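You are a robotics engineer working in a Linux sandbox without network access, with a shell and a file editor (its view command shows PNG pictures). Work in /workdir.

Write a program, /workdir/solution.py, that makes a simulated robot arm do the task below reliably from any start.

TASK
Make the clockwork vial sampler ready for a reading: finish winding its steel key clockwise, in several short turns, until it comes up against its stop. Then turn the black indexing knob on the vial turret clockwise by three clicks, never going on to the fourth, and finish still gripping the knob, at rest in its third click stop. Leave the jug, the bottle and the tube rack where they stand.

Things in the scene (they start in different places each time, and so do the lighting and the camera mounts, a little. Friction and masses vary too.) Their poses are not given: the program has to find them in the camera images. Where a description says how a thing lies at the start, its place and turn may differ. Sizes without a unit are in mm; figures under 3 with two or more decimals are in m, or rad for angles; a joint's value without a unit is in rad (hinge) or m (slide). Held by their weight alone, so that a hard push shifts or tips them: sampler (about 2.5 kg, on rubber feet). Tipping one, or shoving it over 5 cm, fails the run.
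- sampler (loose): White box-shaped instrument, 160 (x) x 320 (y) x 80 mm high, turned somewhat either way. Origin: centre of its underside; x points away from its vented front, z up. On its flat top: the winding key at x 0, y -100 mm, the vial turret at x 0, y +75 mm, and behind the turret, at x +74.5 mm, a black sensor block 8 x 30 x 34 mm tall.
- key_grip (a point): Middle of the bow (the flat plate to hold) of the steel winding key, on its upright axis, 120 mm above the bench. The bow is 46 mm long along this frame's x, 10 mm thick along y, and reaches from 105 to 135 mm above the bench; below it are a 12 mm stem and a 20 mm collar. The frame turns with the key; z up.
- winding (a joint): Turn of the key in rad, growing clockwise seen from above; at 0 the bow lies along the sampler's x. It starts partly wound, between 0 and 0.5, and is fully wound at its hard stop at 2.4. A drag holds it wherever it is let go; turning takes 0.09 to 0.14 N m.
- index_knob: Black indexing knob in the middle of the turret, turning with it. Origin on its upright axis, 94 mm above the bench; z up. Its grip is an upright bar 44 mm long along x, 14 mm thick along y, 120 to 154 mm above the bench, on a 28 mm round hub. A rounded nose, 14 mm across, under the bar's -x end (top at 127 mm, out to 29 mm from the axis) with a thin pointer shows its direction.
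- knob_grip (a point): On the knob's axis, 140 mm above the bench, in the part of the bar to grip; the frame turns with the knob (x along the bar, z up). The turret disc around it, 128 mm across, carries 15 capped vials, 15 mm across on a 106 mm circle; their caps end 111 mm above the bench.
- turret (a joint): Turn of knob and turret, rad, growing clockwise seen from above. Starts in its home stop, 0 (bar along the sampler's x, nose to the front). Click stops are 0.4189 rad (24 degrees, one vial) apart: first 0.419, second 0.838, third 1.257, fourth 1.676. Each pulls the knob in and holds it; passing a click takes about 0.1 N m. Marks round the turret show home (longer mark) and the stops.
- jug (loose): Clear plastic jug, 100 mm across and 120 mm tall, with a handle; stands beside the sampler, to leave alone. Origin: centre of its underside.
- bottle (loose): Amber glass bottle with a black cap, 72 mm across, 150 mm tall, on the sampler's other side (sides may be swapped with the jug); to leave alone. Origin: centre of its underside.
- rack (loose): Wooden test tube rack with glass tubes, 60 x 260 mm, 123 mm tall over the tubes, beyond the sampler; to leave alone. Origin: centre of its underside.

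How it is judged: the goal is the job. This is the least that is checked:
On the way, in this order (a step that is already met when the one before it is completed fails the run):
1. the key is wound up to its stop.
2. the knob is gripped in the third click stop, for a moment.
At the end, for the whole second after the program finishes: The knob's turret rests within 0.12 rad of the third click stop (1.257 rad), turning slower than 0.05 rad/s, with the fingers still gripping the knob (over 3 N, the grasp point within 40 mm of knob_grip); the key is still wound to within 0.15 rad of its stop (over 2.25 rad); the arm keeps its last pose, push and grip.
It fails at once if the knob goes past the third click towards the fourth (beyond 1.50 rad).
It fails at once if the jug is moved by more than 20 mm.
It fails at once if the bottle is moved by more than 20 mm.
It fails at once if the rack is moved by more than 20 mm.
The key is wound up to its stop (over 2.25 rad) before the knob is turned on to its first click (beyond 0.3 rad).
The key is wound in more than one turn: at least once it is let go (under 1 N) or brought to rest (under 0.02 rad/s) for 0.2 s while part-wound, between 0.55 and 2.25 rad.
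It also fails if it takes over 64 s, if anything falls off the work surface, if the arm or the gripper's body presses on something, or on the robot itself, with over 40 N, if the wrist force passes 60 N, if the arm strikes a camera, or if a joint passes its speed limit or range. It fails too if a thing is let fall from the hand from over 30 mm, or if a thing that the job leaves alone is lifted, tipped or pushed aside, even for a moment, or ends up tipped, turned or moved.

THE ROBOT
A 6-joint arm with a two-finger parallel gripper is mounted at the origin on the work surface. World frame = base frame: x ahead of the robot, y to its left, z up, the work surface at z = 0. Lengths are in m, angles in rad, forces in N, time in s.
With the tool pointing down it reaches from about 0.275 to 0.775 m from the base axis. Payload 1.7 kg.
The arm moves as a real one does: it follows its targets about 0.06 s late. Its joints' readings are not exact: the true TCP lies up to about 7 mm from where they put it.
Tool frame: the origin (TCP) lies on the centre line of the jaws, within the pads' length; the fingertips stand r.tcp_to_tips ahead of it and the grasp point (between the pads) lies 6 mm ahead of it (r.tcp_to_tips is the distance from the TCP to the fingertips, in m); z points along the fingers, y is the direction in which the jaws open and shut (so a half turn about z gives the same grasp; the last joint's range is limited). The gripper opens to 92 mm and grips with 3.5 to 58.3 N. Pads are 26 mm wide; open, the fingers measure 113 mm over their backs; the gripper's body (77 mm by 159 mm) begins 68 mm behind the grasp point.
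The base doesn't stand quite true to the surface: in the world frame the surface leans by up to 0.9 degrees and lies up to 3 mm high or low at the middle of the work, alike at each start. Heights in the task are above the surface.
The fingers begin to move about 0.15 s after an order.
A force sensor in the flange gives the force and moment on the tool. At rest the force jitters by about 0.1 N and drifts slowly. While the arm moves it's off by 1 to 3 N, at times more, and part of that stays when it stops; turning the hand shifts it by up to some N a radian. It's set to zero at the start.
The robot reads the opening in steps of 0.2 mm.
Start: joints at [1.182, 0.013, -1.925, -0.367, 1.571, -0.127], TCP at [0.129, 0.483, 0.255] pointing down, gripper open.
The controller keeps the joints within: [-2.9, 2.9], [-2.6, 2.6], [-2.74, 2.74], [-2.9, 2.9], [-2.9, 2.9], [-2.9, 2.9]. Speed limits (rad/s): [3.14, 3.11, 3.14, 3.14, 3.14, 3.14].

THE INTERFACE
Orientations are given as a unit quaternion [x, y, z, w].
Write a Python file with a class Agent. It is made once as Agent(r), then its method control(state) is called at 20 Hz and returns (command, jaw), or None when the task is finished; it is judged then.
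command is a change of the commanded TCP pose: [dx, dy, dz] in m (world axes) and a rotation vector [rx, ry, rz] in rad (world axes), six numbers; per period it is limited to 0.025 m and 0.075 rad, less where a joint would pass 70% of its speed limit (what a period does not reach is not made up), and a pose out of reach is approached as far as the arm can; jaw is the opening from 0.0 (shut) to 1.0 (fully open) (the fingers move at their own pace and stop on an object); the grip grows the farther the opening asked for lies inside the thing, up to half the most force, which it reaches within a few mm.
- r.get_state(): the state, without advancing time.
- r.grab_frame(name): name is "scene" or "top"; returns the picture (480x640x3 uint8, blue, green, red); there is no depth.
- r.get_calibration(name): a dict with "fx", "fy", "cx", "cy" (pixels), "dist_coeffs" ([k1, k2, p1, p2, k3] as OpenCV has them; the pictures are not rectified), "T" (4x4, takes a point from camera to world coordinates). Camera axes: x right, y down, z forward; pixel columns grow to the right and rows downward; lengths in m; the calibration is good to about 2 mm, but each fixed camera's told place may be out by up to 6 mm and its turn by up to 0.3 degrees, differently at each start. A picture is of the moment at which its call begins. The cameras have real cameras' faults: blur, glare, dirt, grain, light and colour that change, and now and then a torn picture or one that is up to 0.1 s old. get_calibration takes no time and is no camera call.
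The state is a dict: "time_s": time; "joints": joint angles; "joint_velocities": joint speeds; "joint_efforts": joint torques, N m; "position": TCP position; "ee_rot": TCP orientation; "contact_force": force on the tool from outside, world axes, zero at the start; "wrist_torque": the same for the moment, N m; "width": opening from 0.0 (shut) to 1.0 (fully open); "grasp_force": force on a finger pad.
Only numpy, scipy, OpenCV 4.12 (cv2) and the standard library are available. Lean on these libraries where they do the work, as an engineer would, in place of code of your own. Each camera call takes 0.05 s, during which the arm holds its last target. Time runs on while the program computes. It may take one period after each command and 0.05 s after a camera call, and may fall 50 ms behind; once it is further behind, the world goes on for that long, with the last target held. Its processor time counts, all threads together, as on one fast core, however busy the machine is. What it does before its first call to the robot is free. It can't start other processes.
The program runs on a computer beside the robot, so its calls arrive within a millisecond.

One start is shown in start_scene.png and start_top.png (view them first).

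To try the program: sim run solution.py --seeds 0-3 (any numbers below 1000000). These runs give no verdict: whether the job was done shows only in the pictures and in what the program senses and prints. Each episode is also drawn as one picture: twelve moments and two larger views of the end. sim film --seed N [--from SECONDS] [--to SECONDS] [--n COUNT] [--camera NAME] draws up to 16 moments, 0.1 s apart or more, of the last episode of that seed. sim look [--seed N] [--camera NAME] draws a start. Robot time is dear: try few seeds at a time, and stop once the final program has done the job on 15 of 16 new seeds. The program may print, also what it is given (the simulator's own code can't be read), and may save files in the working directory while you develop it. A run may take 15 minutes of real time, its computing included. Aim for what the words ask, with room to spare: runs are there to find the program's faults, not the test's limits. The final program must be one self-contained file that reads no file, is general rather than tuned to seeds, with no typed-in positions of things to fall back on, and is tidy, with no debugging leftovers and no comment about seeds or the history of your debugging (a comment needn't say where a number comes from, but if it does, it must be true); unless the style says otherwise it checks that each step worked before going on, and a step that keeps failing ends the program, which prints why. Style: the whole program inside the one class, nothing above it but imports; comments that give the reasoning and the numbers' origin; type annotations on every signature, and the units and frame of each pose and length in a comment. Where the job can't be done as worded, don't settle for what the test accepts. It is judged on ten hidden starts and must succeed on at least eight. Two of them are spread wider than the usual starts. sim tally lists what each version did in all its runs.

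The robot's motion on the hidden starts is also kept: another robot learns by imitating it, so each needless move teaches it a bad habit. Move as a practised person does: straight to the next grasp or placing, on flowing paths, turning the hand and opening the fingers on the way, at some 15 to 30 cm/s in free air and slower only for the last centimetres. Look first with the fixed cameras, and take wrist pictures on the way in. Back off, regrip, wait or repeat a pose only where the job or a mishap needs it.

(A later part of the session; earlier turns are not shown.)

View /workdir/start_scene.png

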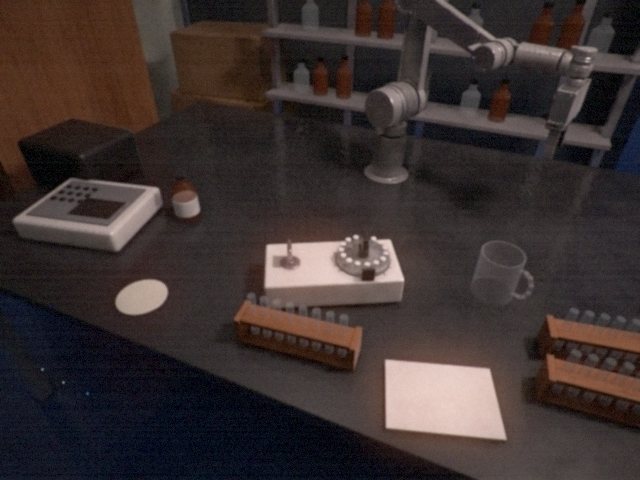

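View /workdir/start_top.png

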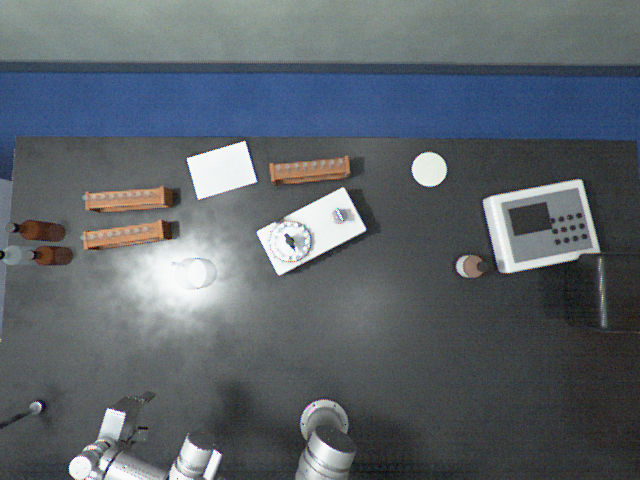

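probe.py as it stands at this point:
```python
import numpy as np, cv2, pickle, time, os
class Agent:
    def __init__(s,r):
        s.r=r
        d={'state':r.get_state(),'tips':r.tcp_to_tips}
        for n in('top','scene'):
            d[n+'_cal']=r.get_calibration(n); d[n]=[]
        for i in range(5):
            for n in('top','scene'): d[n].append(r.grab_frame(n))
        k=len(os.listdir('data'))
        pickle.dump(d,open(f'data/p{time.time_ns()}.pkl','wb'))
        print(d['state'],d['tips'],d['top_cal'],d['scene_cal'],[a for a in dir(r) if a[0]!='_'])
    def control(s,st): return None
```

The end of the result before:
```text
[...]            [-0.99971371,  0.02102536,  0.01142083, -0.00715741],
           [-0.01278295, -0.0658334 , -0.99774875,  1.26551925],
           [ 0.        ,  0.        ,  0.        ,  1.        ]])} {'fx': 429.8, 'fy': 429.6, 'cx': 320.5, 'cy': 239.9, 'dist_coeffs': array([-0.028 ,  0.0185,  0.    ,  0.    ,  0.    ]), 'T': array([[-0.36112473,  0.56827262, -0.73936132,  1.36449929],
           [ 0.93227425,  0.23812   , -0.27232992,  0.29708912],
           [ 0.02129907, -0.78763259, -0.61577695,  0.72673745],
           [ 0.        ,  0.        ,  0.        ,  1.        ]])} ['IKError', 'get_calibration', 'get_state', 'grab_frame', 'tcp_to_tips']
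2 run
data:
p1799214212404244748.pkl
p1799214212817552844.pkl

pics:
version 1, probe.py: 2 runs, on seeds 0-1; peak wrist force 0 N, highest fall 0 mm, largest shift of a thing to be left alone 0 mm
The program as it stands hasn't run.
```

```bash
cd /workdir; sed -i '/print(/d' probe.py; sim run probe.py --seeds 2-15 >/dev/null; ls data pics; cat > crop.py <<'E'
import pickle,glob,numpy as np,cv2
D=[pickle.load(open(f,'rb')) for f in sorted(glob.glob('data/p*.pkl'))]
for n in('top','scene'):
    ims=[d[n][0] for d in D]
    cv2.imwrite(f'all_{n}.png',cv2.resize(np.vstack([np.hstack(ims[i*4:i*4+4]) for i in range(4)]),None,fx=.75,fy=.75,interpolation=cv2.INTER_AREA))
E
python3 crop.py
```

View /workdir/all_top.png

View /workdir/all_scene.png

```text
data:
p1799214212404244748.pkl
p1799214212817552844.pkl
p1799214232836611195.pkl
p1799214233384972462.pkl
p1799214233395049547.pkl
p1799214233552362981.pkl
p1799214241245310845.pkl
p1799214241582981198.pkl
p1799214242169189391.pkl
p1799214242533269384.pkl
p1799214249598124011.pkl
p1799214250564783632.pkl
p1799214250703971399.pkl
p1799214251116091813.pkl
p1799214255960329852.pkl
p1799214257403929263.pkl

pics:
```

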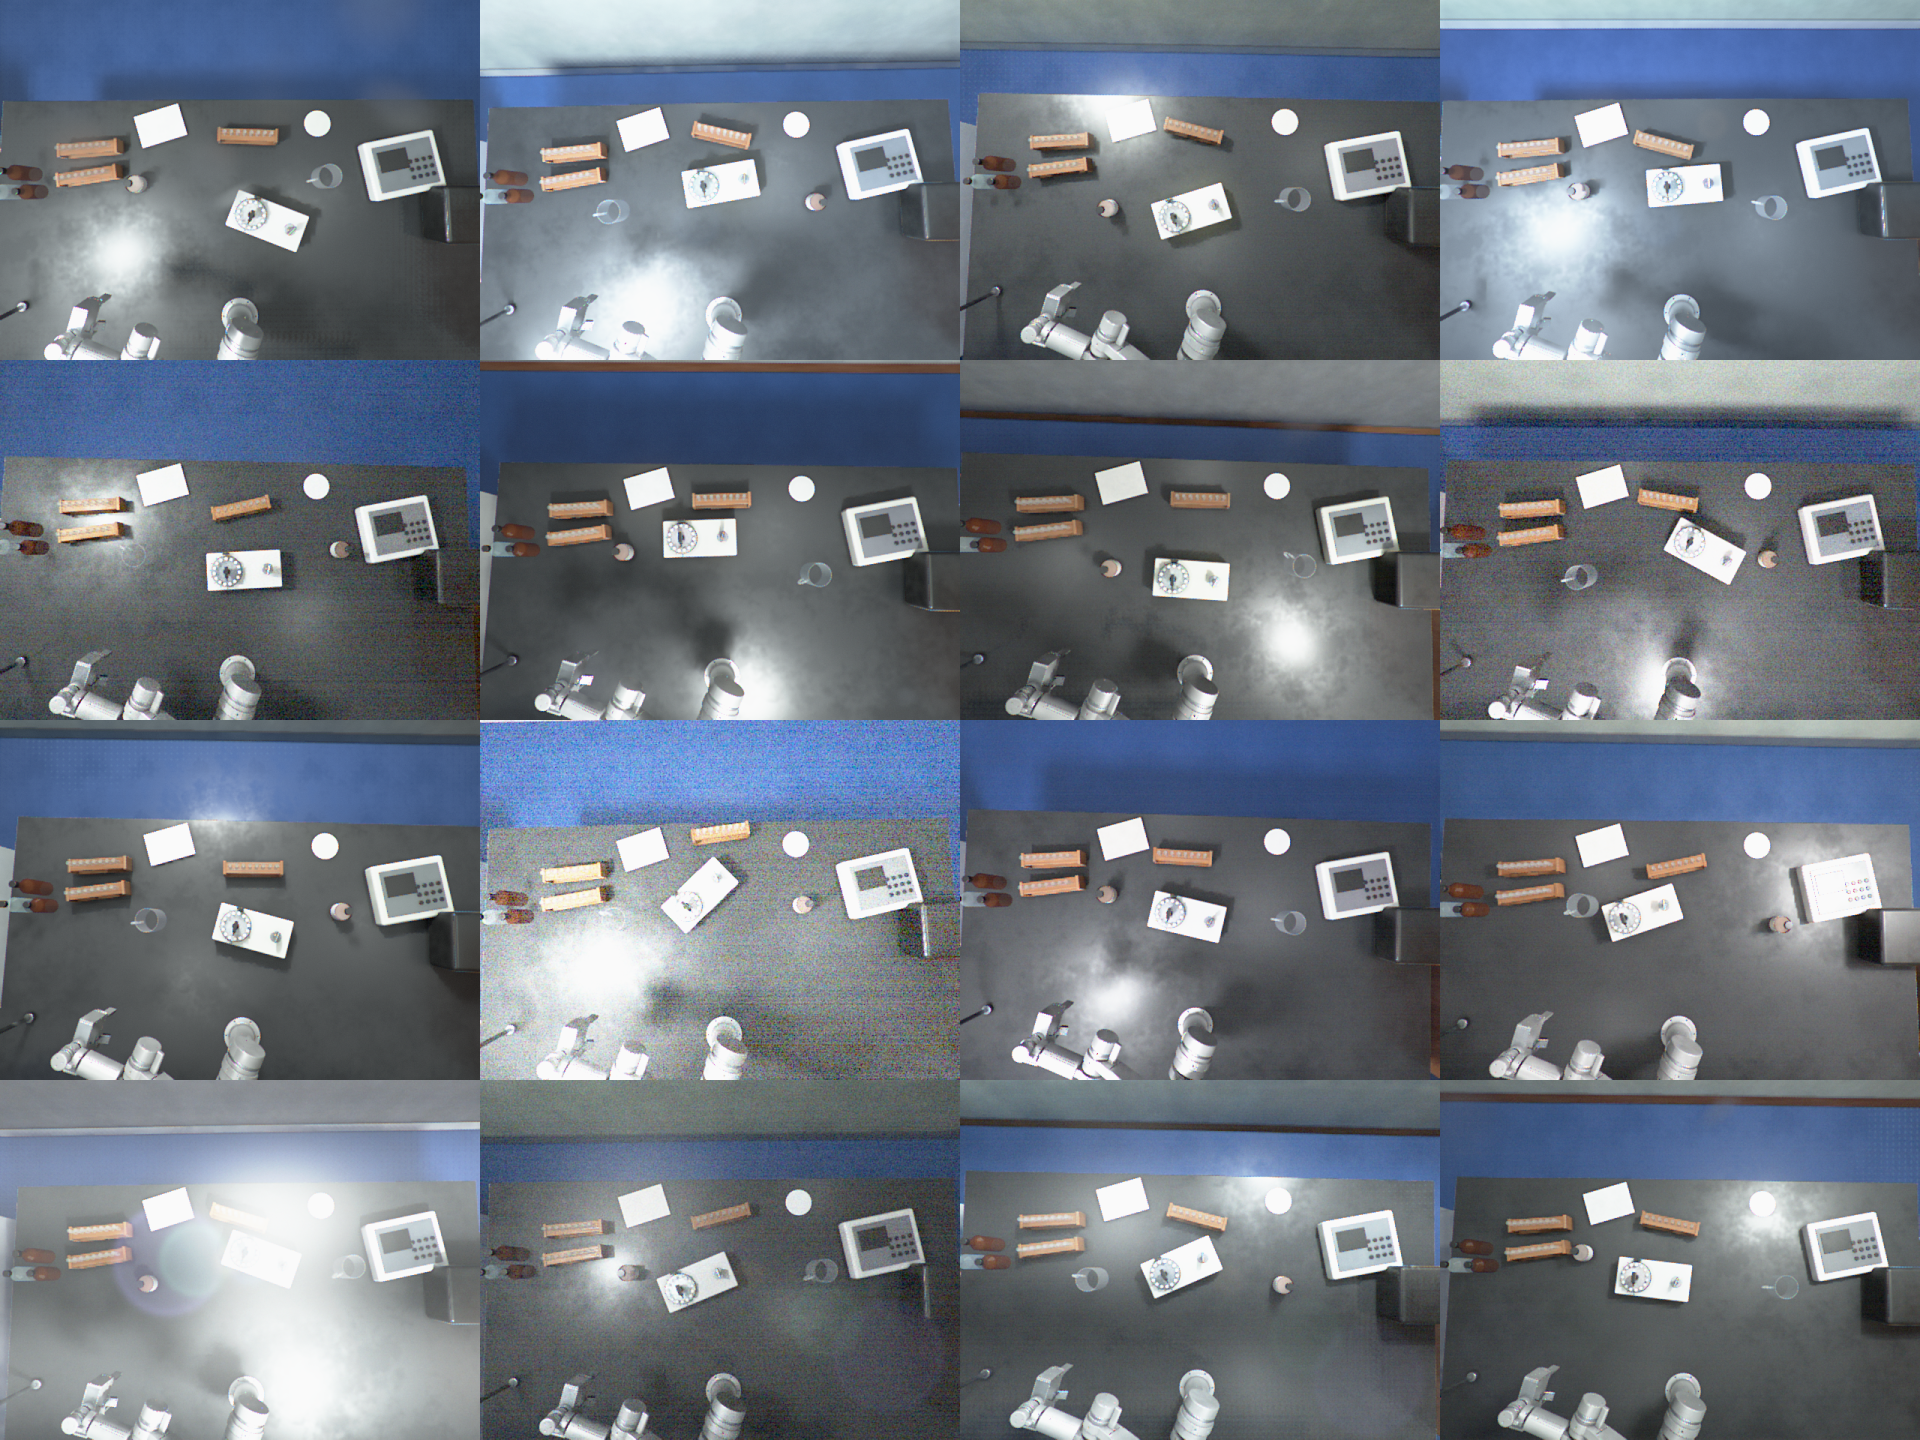

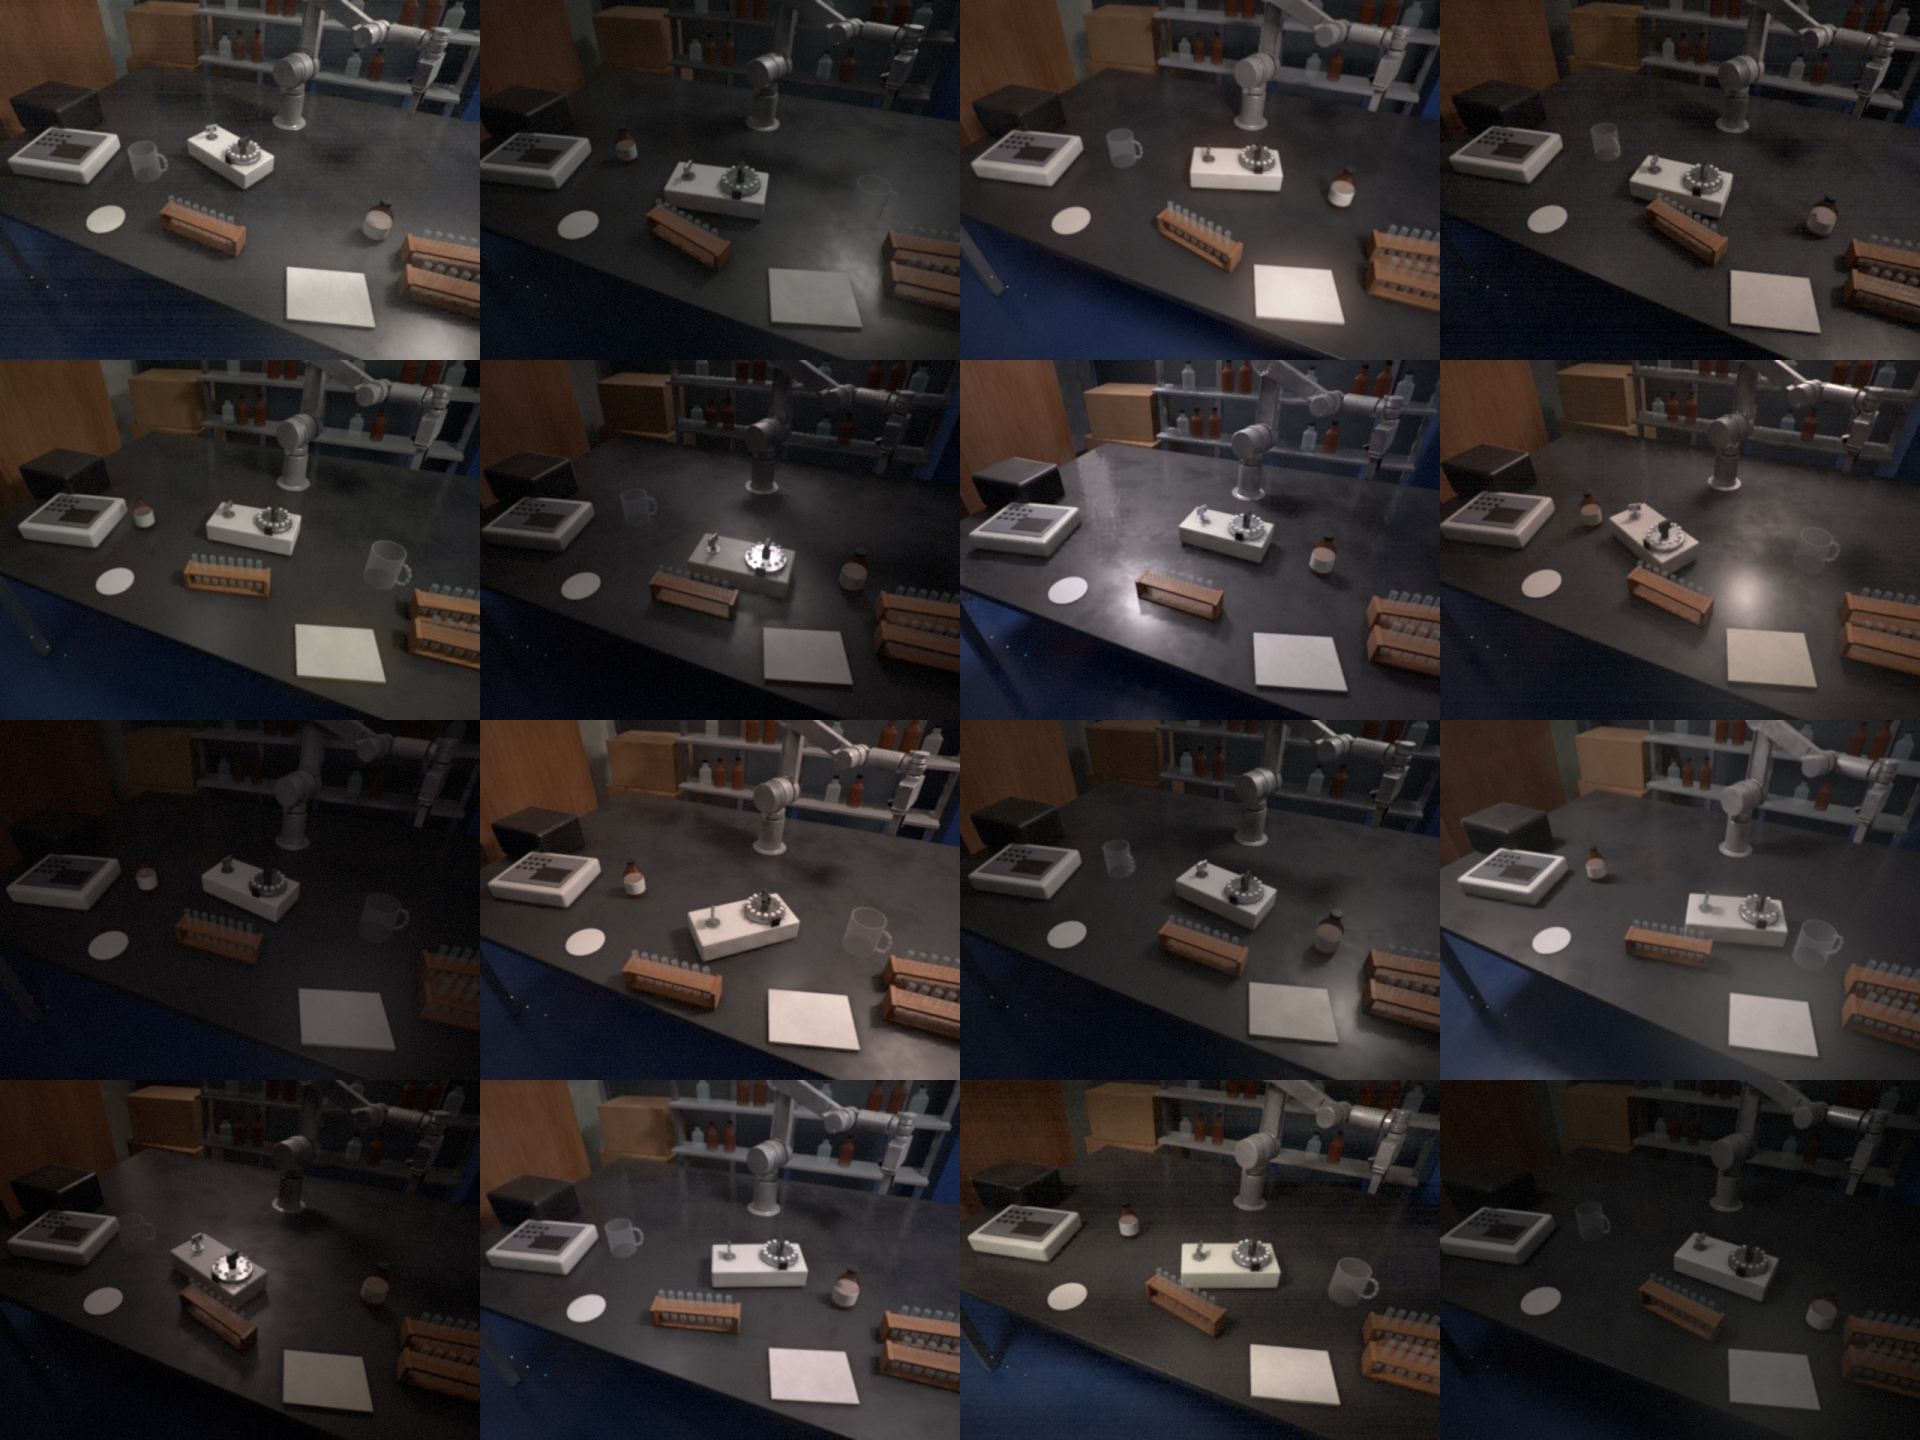

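```bash
cd /workdir; cat > per.py <<'E'
import pickle,glob,numpy as np,cv2,time
from scipy.optimize import least_squares
from scipy.ndimage import map_coordinates
D=[pickle.load(open(f,'rb')) for f in sorted(glob.glob('data/p*.pkl'))]
def project(cal,P):
    T=cal['T'];q=(P-T[:3,3])@T[:3,:3]
    x,y=q[...,0]/q[...,2],q[...,1]/q[...,2];k1,k2,p1,p2,k3=cal['dist_coeffs'];r=x*x+y*y
    s=1+r*(k1+r*(k2+r*k3))
    return np.stack([cal['fx']*(x*s+2*p1*x*y+p2*(r+2*x*x))+cal['cx'],cal['fy']*(y*s+p1*(r+2*y*y)+2*p2*x*y)+cal['cy']],-1)
def coarse(views):
    c=.005;xs=np.arange(.1,1.0,c);ys=np.arange(-.6,.6,c)
    P=np.stack(np.broadcast_arrays(xs[:,None],ys[None],.08),-1)
    G=0
    for cal,im in views:
        uv=project(cal,P).astype(np.float32)
        w=cv2.GaussianBlur(cv2.remap(im,uv,None,cv2.INTER_LINEAR,borderMode=cv2.BORDER_REPLICATE),(0,0),1.2)
        g=np.stack(np.gradient(np.log(w+10)),-1)
        G=G+g/(np.linalg.norm(g,axis=-1,keepdims=True)+.02)
    G=G.astype(np.float32)
    t=np.linspace(-1,1,33)[1:-1];t2=np.linspace(-1,1,17)[1:-1]
    pts=np.vstack([np.c_[s*.08+0*t,.16*t] for s in(1,-1)]+[np.c_[.08*t2,s*.16+0*t2] for s in(1,-1)])
    nr=np.vstack([np.c_[-s+0*t,0*t] for s in(1,-1)]+[np.c_[0*t2,-s+0*t2] for s in(1,-1)])
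    out=[];best=np.full((len(xs)-72,len(ys)-72),-9.);by=best*0
    for a in np.radians(np.arange(-80,81,4)):
        R=np.array([[np.cos(a),-np.sin(a)],[np.sin(a),np.cos(a)]])
        K=np.zeros((73,73,2),np.float32);ij=np.rint(pts@R.T/c).astype(int)+36
        K[ij[:,0],ij[:,1]]=nr@R.T/len(pts)
        m=cv2.matchTemplate(G,K,cv2.TM_CCORR);by[m>best]=a;best=np.maximum(best,m)
    i,j=np.unravel_index(best.argmax(),best.shape);s=best[i,j];b2=best.copy();b2[max(0,i-20):i+20,max(0,j-20):j+20]=0
    return np.array([xs[i+36],ys[j+36],by[i,j]]),s,b2.max()
def views(d): return [(d[n+'_cal'],np.median(np.array(d[n][:3],np.float32).mean(-1),0)) for n in('top','scene')]
if __name__=='__main__':
    rows={0:[],1:[]}
    for d in D:
        v=views(d);t=time.process_time();p,s,s2=coarse(v);print(p.round(3),round(s,2),round(s2,2),round(time.process_time()-t,2),[coarse([x])[0].round(3) for x in v])
        for k,n in enumerate(('top','scene')):
            u=project(v[k][0],np.array([p[0],p[1],.08]))
            im=cv2.getRectSubPix(np.array(d[n],np.float32).mean(0),(160,120),tuple(u.round()))
            im=(im-im.min())/(im.max()-im.min())*255
            rows[k].append(cv2.resize(im,None,fx=3,fy=3,interpolation=cv2.INTER_CUBIC))
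    for k in rows: cv2.imwrite(f'z{k}.png',np.vstack([np.hstack(rows[k][i*4:i*4+4]) for i in range(4)]))
E
python3 per.py
```

View /workdir/z0.png

View /workdir/z1.png

```text
[ 0.425 -0.115 -0.349] 1.47 0.89 0.12 [array([ 0.43 , -0.115, -0.349]), array([ 0.415, -0.115, -0.349])]
[0.59  0.005 0.14 ] 1.54 0.98 0.12 [array([0.58, 0.01, 0.14]), array([0.6  , 0.005, 0.14 ])]
[0.45  0.06  0.349] 1.53 1.0 0.12 [array([0.445, 0.06 , 0.349]), array([0.52 , 0.09 , 0.419])]
[ 0.565 -0.015  0.07 ] 1.63 0.83 0.12 [array([ 0.565, -0.015,  0.07 ]), array([ 0.565, -0.015,  0.07 ])]
[ 0.475 -0.015  0.07 ] 1.61 0.94 0.12 [array([ 0.475, -0.02 ,  0.07 ]), array([ 0.48 , -0.015,  0.07 ])]
[0.61  0.105 0.07 ] 1.71 1.03 0.12 [array([0.61 , 0.105, 0.07 ]), array([0.605, 0.105, 0.07 ])]
[ 0.43   0.025 -0.07 ] 1.59 0.87 0.11 [array([ 0.43 ,  0.025, -0.07 ]), array([ 0.44,  0.03, -0.07])]
[ 0.56  -0.11  -0.489] 1.64 0.84 0.11 [array([ 0.56 , -0.11 , -0.489]), array([ 0.565, -0.11 , -0.489])]
[ 0.47  -0.035 -0.209] 1.54 0.91 0.11 [array([ 0.47 , -0.035, -0.209]), array([ 0.465, -0.035, -0.209])]
[0.63  0.095 0.768] 1.62 0.71 0.1 [array([0.635, 0.095, 0.768]), array([0.63 , 0.1  , 0.768])]
[ 0.505  0.05  -0.209] 1.65 0.95 0.1 [array([ 0.5  ,  0.05 , -0.209]), array([ 0.51 ,  0.06 , -0.209])]
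[0.55  0.16  0.349] 1.65 0.88 0.1 [array([0.545, 0.165, 0.349]), array([0.555, 0.165, 0.349])]
[ 0.605 -0.08  -0.349] 0.84 0.57 0.11 [array([0.81 , 0.395, 0.279]), array([ 0.61 , -0.085, -0.349])]
[0.5   0.11  0.349] 1.63 0.93 0.1 [array([0.5  , 0.11 , 0.349]), array([0.5  , 0.11 , 0.349])]
[0.55  0.08  0.419] 1.58 0.85 0.11 [array([0.545, 0.08 , 0.419]), array([0.555, 0.08 , 0.419])]
[ 0.505  0.135 -0.14 ] 1.57 0.88 0.11 [array([ 0.5  ,  0.135, -0.14 ]), array([ 0.51,  0.14, -0.14])]
[ WARN:0@6.635] global loadsave.cpp:1063 imwrite_ Unsupported depth image for selected encoder is fallbacked to CV_8U.
```

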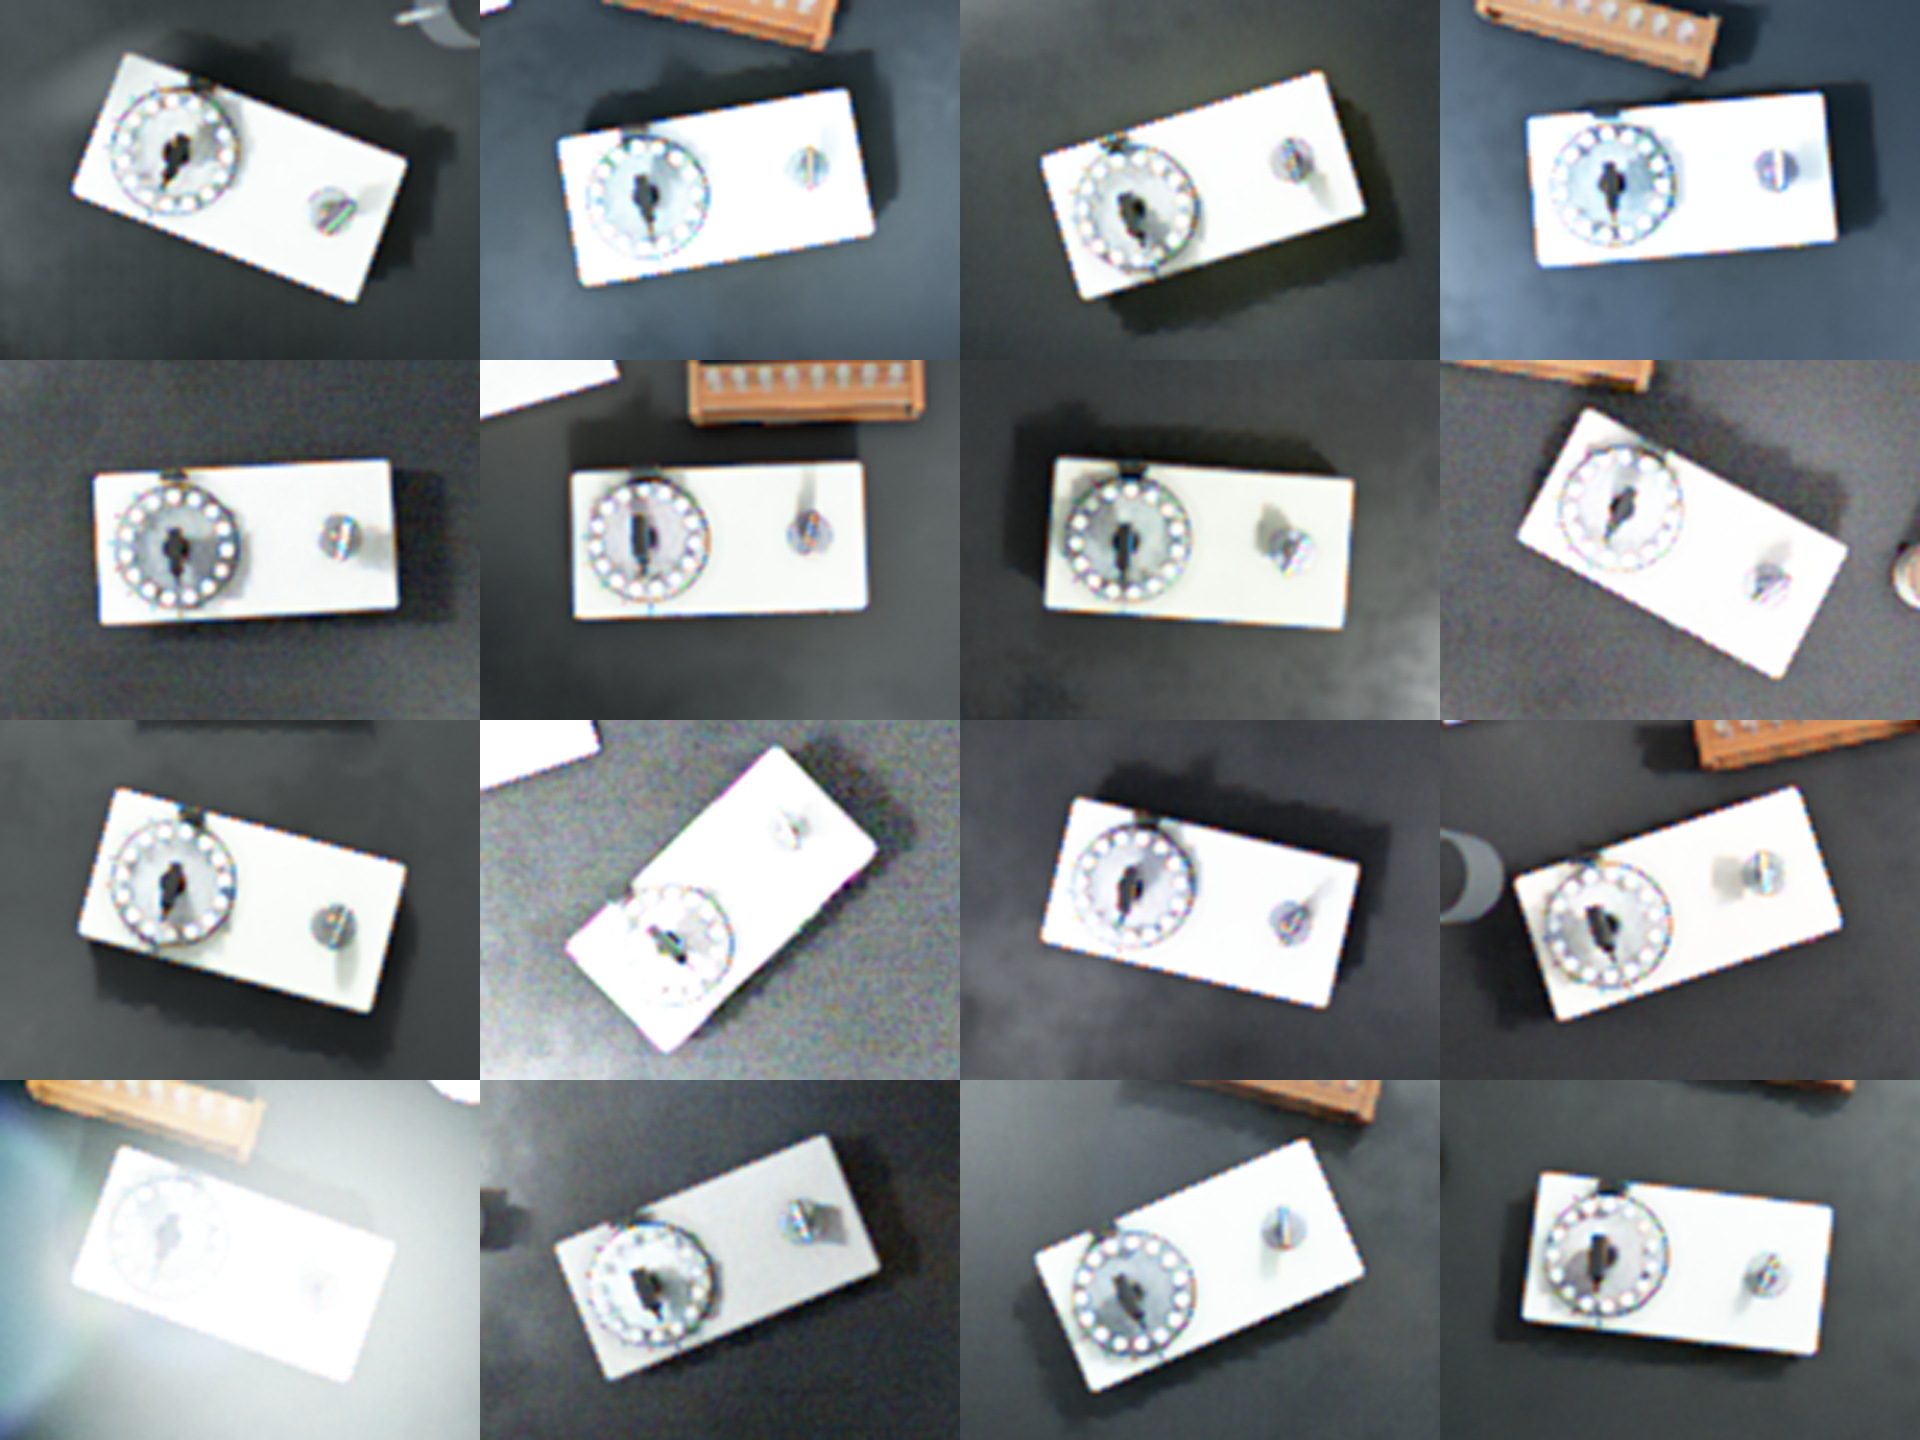

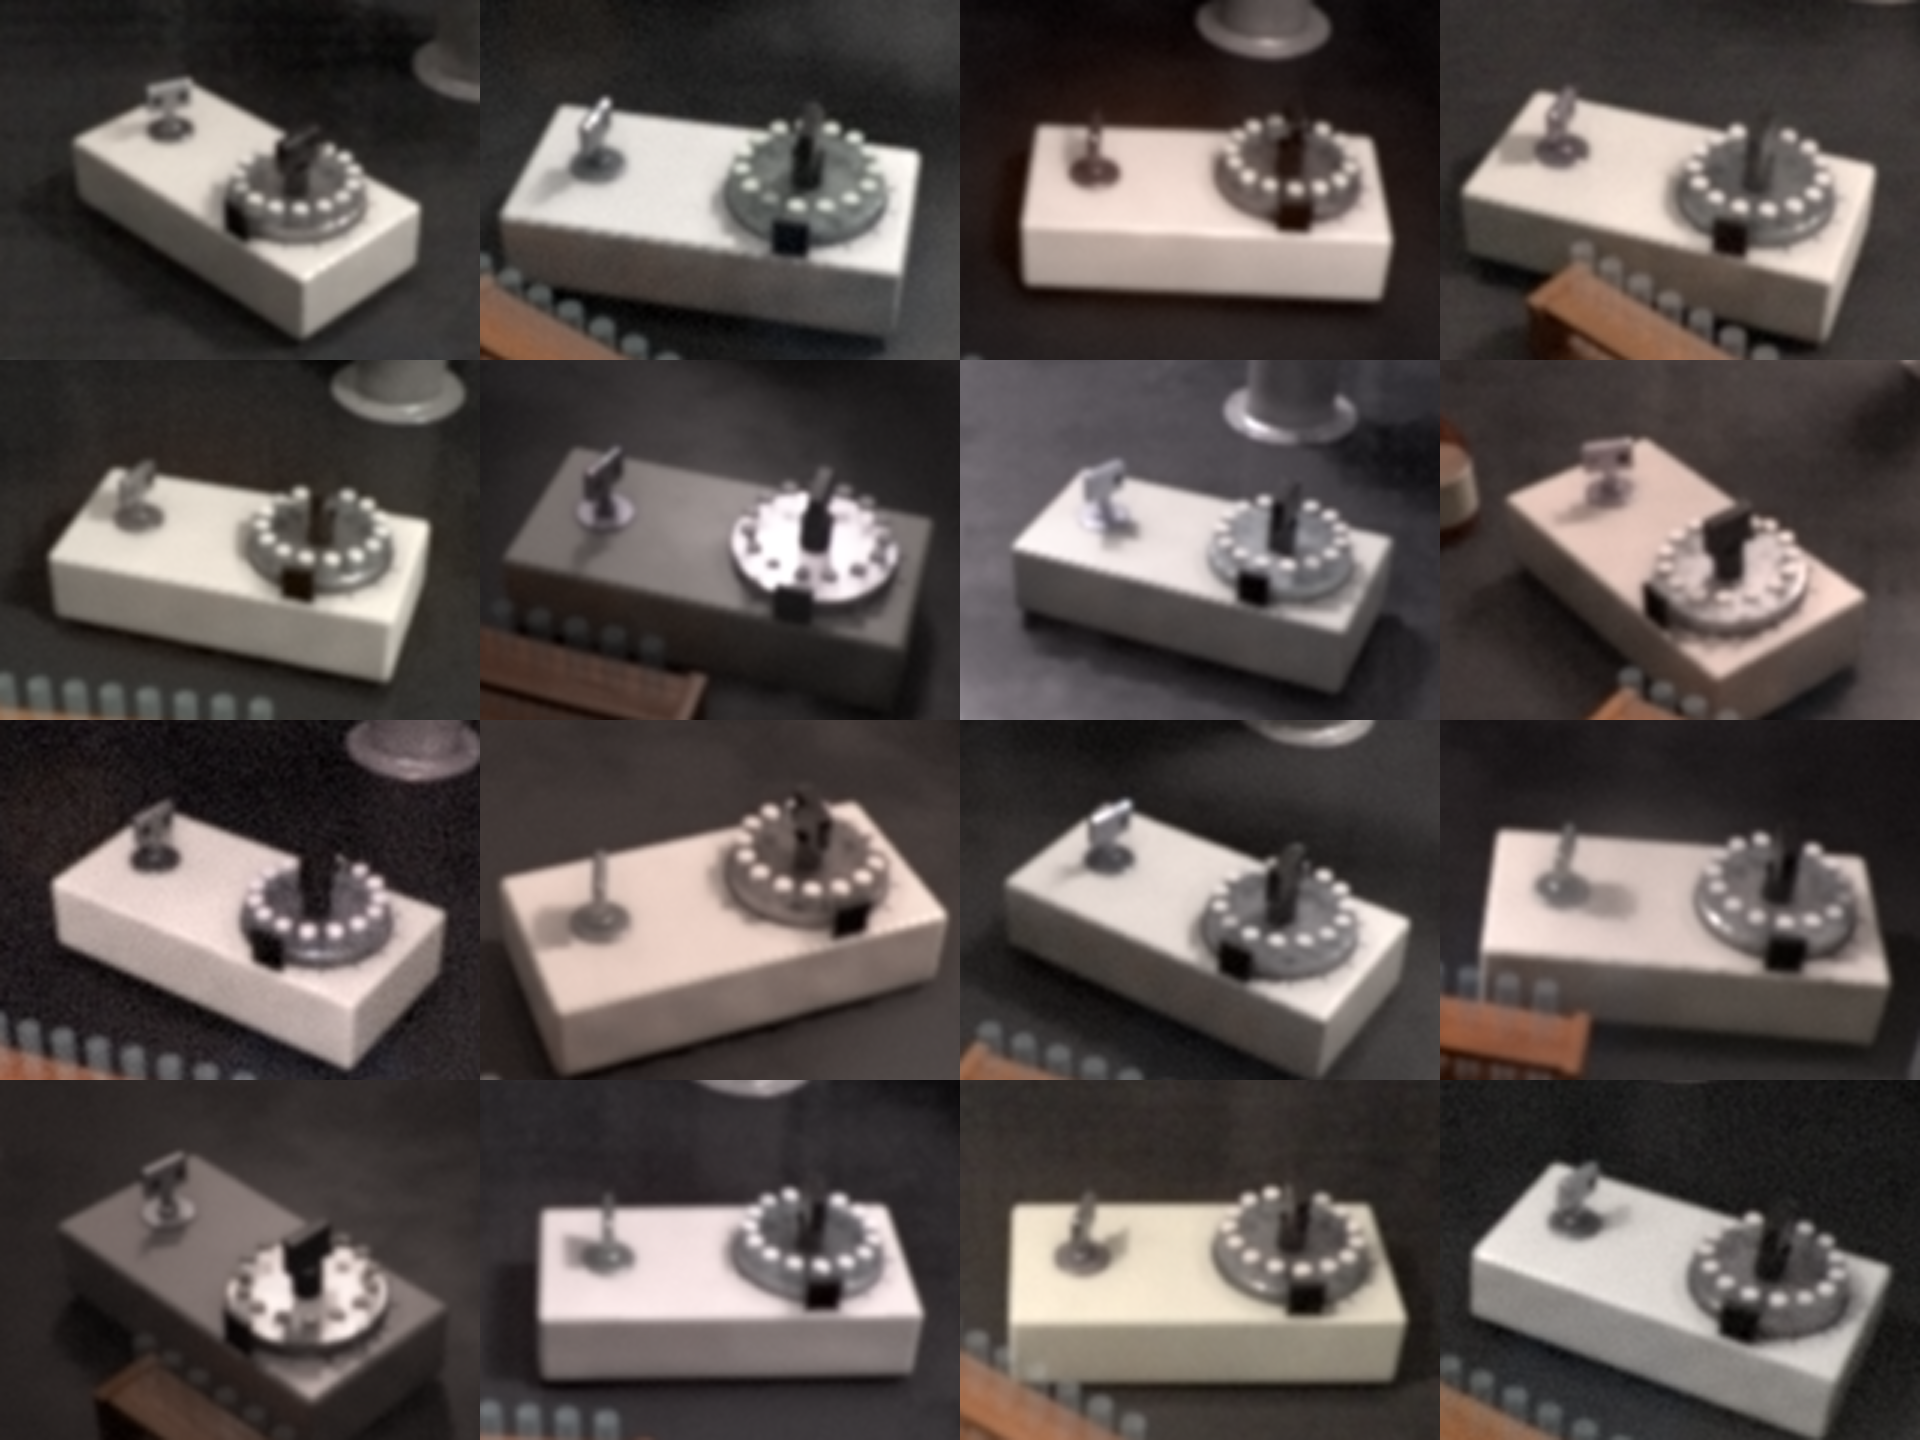

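```bash
cd /workdir; cat > per2.py <<'E'
from per import *
from scipy.optimize import minimize
def place(p,L):
    c,s=np.cos(p[2]),np.sin(p[2])
    return L@np.array([[c,s,0],[-s,c,0],[0,0,1]])+[p[0],p[1],0]
def edges(cal,p,hx,hy,z0,z1,n):
    eye=place((0,0,-p[2]),cal['T'][:3,3]-[p[0],p[1],0])
    C=np.array([[hx,hy],[-hx,hy],[-hx,-hy],[hx,-hy]])
    seen=[eye[1]>hy,eye[0]<-hx,eye[1]<-hy,eye[0]>hx]
    seg=[]
    for i in range(4):
        a,b=C[i],C[(i+1)%4]
        seg.append(([*a,z1],[*b,z1],not seen[i]))
        if seen[i]: seg.append(([*a,z0],[*b,z0],True))
        if seen[i]!=seen[i-1]: seg.append(([*a,z0],[*a,z1],True))
    mid=project(cal,place(p,np.array([0,0,(z0+z1)/2])))
    L=[];N=[];S=[]
    for a,b,sil in seg:
        a,b=np.array(a),np.array(b);u,v=project(cal,place(p,np.array([a,b])))
        ln=np.linalg.norm(v-u);k=max(1,int(ln/n));t=(np.arange(k)+.5)/k
        nn=np.array([v[1]-u[1],u[0]-v[0]])/ln;nn*=np.sign(nn@(mid-u))
        L.append(a+t[:,None]*(b-a));N.append(np.tile(nn,(k,1)));S+= [sil]*k
    return np.vstack(L),np.vstack(N),np.array(S)
def samp(im,uv): return map_coordinates(im,[uv[...,1],uv[...,0]],order=1,mode='nearest')
def fine(cal,im,p):
    im=cv2.GaussianBlur(im,(0,0),.8);p=np.r_[p,0.]
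    for reach in(6,3,2):
        L,N,S=edges(cal,p,.08,.16,.004,.08,2.5);L,N=L[S],N[S]
        uv=project(cal,place(p,L))-p[3]*N;s=np.arange(-reach,reach+.01,.2)
        q=uv[:,None]+s[:,None]*N[:,None]
        g=samp(im,q+.7*N[:,None])-samp(im,q-.7*N[:,None])
        k=g.argmax(1);ok=(k>0)&(k<len(s)-1)&(g.max(1)>.25*np.median(g.max(1)))
        hit=(uv+s[k,None]*N)[ok]
        f=least_squares(lambda x:((project(cal,place(x,L[ok]))-hit)*N[ok]).sum(1)-x[3],p,loss='cauchy',f_scale=.4,x_scale=[.003,.003,.03,1])
        p=f.x
    return p,(abs(f.fun)<.7).sum()/len(L)
def bow(cal,im,p):
    k=place(p,np.array([0,-.1,0]));out=[]
    for w in W:
        q=(k[0],k[1],p[2]-w)
        L,N,S=edges(cal,q,.023,.005,.105,.135,.7)
        uv=project(cal,place(q,L))
        o=np.stack(np.meshgrid(*[np.arange(-1,1.1,.5)]*2),-1).reshape(-1,1,2)
        g=abs(samp(im,uv+o+.7*N)-samp(im,uv+o-.7*N))
        out.append(np.sqrt(g).mean(1).max())
    return np.array(out)
W=np.arange(-.2,.71,.05)
if __name__=='__main__':
  rows=[];dd=[]
  for d in D:
    v=views(d);p,s,s2=coarse(v);t=time.process_time()
    F=[fine(*x,p) for x in v];B=[bow(*x,f[0]) for x,f in zip(v,F)]
    w=W[(B[0]/B[0].mean()+B[1]/B[1].mean()).argmax()]
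    print(F[0][0].round(3),round(F[0][1],2),round(F[1][1],2),((F[1][0]-F[0][0])[:3]*1000).round(1),F[1][0][3].round(2),[(W[b.argmax()].round(2).item(),(b.max()/b.min()).round(2).item()) for b in B],round(w,2),round(time.process_time()-t,2))
    dd.append((F[1][0]-F[0][0])[:3]*1000)
    for (cal,im),(p,_) in zip(v,F):
        k=place(p,np.array([0,-.1,.12]));u=project(cal,k).round()
        c=cv2.getRectSubPix(im,(41,41),tuple(u));c=cv2.resize(cv2.normalize(c,None,0,255,cv2.NORM_MINMAX).astype(np.uint8),None,fx=6,fy=6,interpolation=cv2.INTER_CUBIC);c=cv2.cvtColor(c,8)
        q=(k[0],k[1],p[2]-w);L,N,S=edges(cal,q,.023,.005,.105,.135,1.5)
        for x in (project(cal,place(q,L))-u+20.5)*6: cv2.circle(c,tuple(x.astype(int)),1,(0,0,255),-1)
        rows.append(c)
  print(np.mean(dd,0),np.std(dd,0))
  cv2.imwrite('z0.png',np.vstack([np.hstack(rows[i*8:i*8+8]) for i in range(4)]))
E
python3 per2.py
```

View /workdir/z0.png

```text
[ 0.429 -0.115 -0.375  0.026] 0.98 0.86 [-21.8  -7.3   9. ] -0.63 [(0.45, 1.4199999570846558), (0.35, 1.1100000143051147)] 0.45 0.06
[0.582 0.01  0.158 0.214] 1.0 0.75 [ 7.8 -5.9 18.8] -1.34 [(0.2, 1.2599999904632568), (0.1, 1.5499999523162842)] 0.15 0.05
[0.445 0.059 0.322 0.19 ] 1.0 0.75 [-5.   2.1 18.1] -0.96 [(0.1, 1.399999976158142), (0.05, 1.5)] 0.05 0.07
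[ 0.565 -0.017  0.072  0.109] 0.97 0.68 [-3.8 -4.2 17.2] -0.74 [(0.1, 1.2699999809265137), (-0.05, 1.4299999475479126)] -0.0 0.06
[ 0.474 -0.02   0.069  0.161] 0.97 0.85 [-8.7  5.5 19.1] -1.14 [(0.35, 1.1699999570846558), (0.2, 1.3300000429153442)] 0.2 0.05
[ 0.61   0.106  0.045 -0.05 ] 0.97 0.6 [-7.2 -2.  17.4] -1.2 [(0.35, 1.3200000524520874), (0.2, 1.5099999904632568)] 0.2 0.05
[ 0.425  0.024 -0.052 -0.335] 0.97 0.77 [2.3 2.8 9.8] -1.07 [(0.55, 1.1399999856948853), (0.2, 1.3799999952316284)] 0.25 0.05
[ 0.558 -0.112 -0.48   0.117] 0.99 0.65 [2.9 0.3 3.8] -1.2 [(0.45, 1.4600000381469727), (0.55, 1.149999976158142)] 0.45 0.05
[ 0.469 -0.037 -0.232  0.037] 0.98 0.85 [-11.6   3.    3.5] -0.87 [(0.05, 1.100000023841858), (-0.0, 1.2699999809265137)] 0.05 0.05
[0.634 0.094 0.742 0.197] 0.97 0.74 [-14.5   1.1  21.9] -1.47 [(0.6, 1.2799999713897705), (0.45, 1.350000023841858)] 0.6 0.06
[ 0.501  0.05  -0.207  0.137] 0.99 0.85 [-2.4  4.4 12.6] -1.09 [(0.35, 1.2799999713897705), (0.15, 1.350000023841858)] 0.15 0.05
[0.546 0.163 0.324 0.099] 0.97 0.65 [ 0.2 -1.3 15.1] -1.47 [(0.2, 1.2200000286102295), (0.1, 1.4900000095367432)] 0.1 0.05
[ 0.601 -0.072 -0.356  0.572] 1.0 0.58 [ 1.9 -4.4  8.8] -1.59 [(-0.1, 1.3200000524520874), (-0.0, 1.4900000095367432)] -0.0 0.05
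[ 0.503  0.112  0.379 -0.047] 0.97 0.74 [-12.8  -1.4  15. ] -1.16 [(0.05, 1.3300000429153442), (0.05, 1.590000033378601)] 0.05 0.05
[0.545 0.081 0.43  0.269] 0.97 0.74 [-2.9 -1.  15.5] -1.32 [(0.2, 1.309999942779541), (0.25, 1.409999966621399)] 0.25 0.05
[ 0.502  0.137 -0.103  0.148] 0.97 0.76 [-4.1 -1.7 11.4] -1.31 [(0.25, 1.2000000476837158), (0.2, 1.4500000476837158)] 0.2 0.06
[-4.98576273 -0.62687906 13.56502167] [7.33769811 3.55760199 5.26516122]
```

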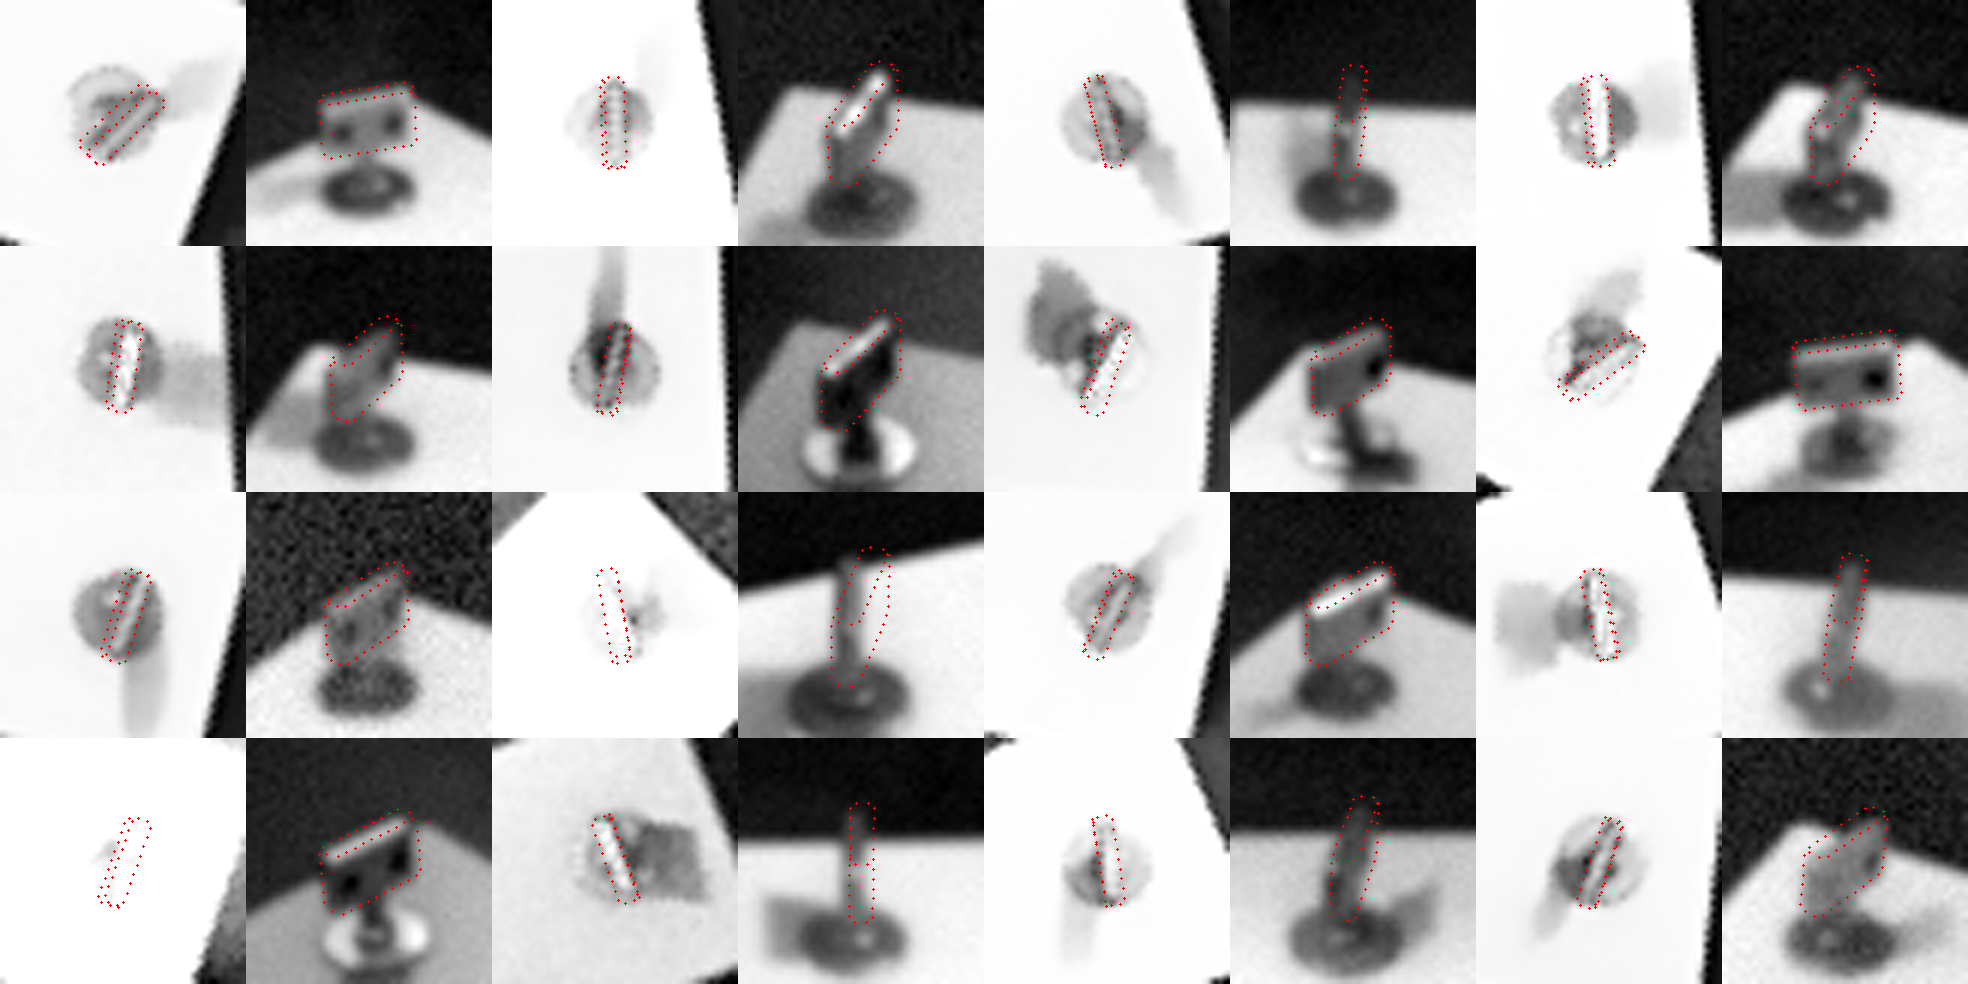

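```bash
cd /workdir; for z in .008 .012 .016; do sed "s/\.004,\.08,2.5/$z,.08,2.5/" per2.py > t.py; python3 t.py | cut -c1-75 | tail -9; done
```

```text
[ 0.469 -0.037 -0.232  0.037] 0.98 0.85 [-9.2  3.3  1.4] -0.5 [(0.05, 1.100
[0.634 0.094 0.742 0.215] 0.96 0.78 [-11.2   0.5  22.8] -0.9 [(0.6, 1.27999
[ 0.501  0.05  -0.207  0.135] 0.98 0.86 [-0.4  4.8 12.2] -0.72 [(0.35, 1.27
[0.546 0.163 0.324 0.099] 0.97 0.75 [ 3.  -2.3 13.6] -0.88 [(0.2, 1.2200000
[ 0.601 -0.072 -0.356  0.579] 1.0 0.59 [ 3.9 -3.4 10.4] -1.18 [(-0.1, 1.320
[ 0.503  0.112  0.379 -0.047] 0.97 0.83 [-9.6 -2.9 14.5] -0.58 [(0.05, 1.33
[0.545 0.081 0.43  0.269] 0.97 0.75 [ 0.3 -2.7 15.6] -0.68 [(0.2, 1.3099999
[ 0.502  0.137 -0.103  0.148] 0.97 0.74 [-1.6  0.2 11.6] -0.81 [(0.25, 1.20
[-2.4463737  -0.46951961 13.19405391] [7.24498179 3.58968825 5.46479303]
[ 0.469 -0.037 -0.232  0.037] 0.98 0.74 [-6.8  3.3  2.1] -0.01 [(0.05, 1.10
[0.634 0.094 0.742 0.226] 0.96 0.79 [-8.7  0.6 22.1] -0.48 [(0.6, 1.2699999
[ 0.501  0.05  -0.207  0.142] 0.98 0.8 [ 1.9  4.9 12.8] -0.31 [(0.35, 1.279
[0.546 0.163 0.324 0.099] 0.97 0.78 [ 5.1 -2.   9.8] -0.57 [(0.2, 1.2200000
[ 0.601 -0.072 -0.356  0.576] 1.0 0.58 [ 5.5 -2.5 11.2] -0.81 [(-0.1, 1.320
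[ 0.503  0.112  0.379 -0.047] 0.97 0.91 [-6.9 -2.6 12.8] -0.16 [(0.05, 1.33
[0.545 0.081 0.43  0.269] 0.97 0.84 [ 2.7 -2.1 12.2] -0.31 [(0.2, 1.3099999
[ 0.502  0.137 -0.103  0.148] 0.97 0.77 [ 1.   1.8 13.1] -0.3 [(0.25, 1.200
[-0.11080558  0.11386632 13.1743467 ] [7.18817686 3.57807434 6.16785571]
[ 0.469 -0.037 -0.232  0.037] 0.98 0.7 [-4.5  3.5  2.4] 0.46 [(0.05, 1.1000
[0.634 0.094 0.742 0.247] 0.96 0.79 [-6.6  1.3 22.5] -0.01 [(0.6, 1.2599999
[ 0.501  0.05  -0.207  0.137] 0.98 0.69 [ 4.1  3.9 12.9] 0.22 [(0.35, 1.279
[0.546 0.163 0.324 0.099] 0.97 0.73 [ 7.3 -1.7  7.1] -0.23 [(0.2, 1.2200000
[ 0.601 -0.072 -0.356  0.576] 1.0 0.6 [ 7.3 -1.6 11.3] -0.46 [(-0.1, 1.3200
[ 0.503  0.112  0.379 -0.047] 0.97 0.84 [-4.5 -1.6 15.1] 0.21 [(0.05, 1.330
[0.545 0.081 0.43  0.269] 0.97 0.79 [ 4.9 -0.8 12.8] 0.07 [(0.2, 1.30999994
[ 0.502  0.137 -0.103  0.148] 0.97 0.64 [  2.  -11.1  11.1] 0.25 [(0.25, 1.
[ 1.99880945 -0.20023517 13.88303788] [7.05172286 4.1086311  7.18030213]
```

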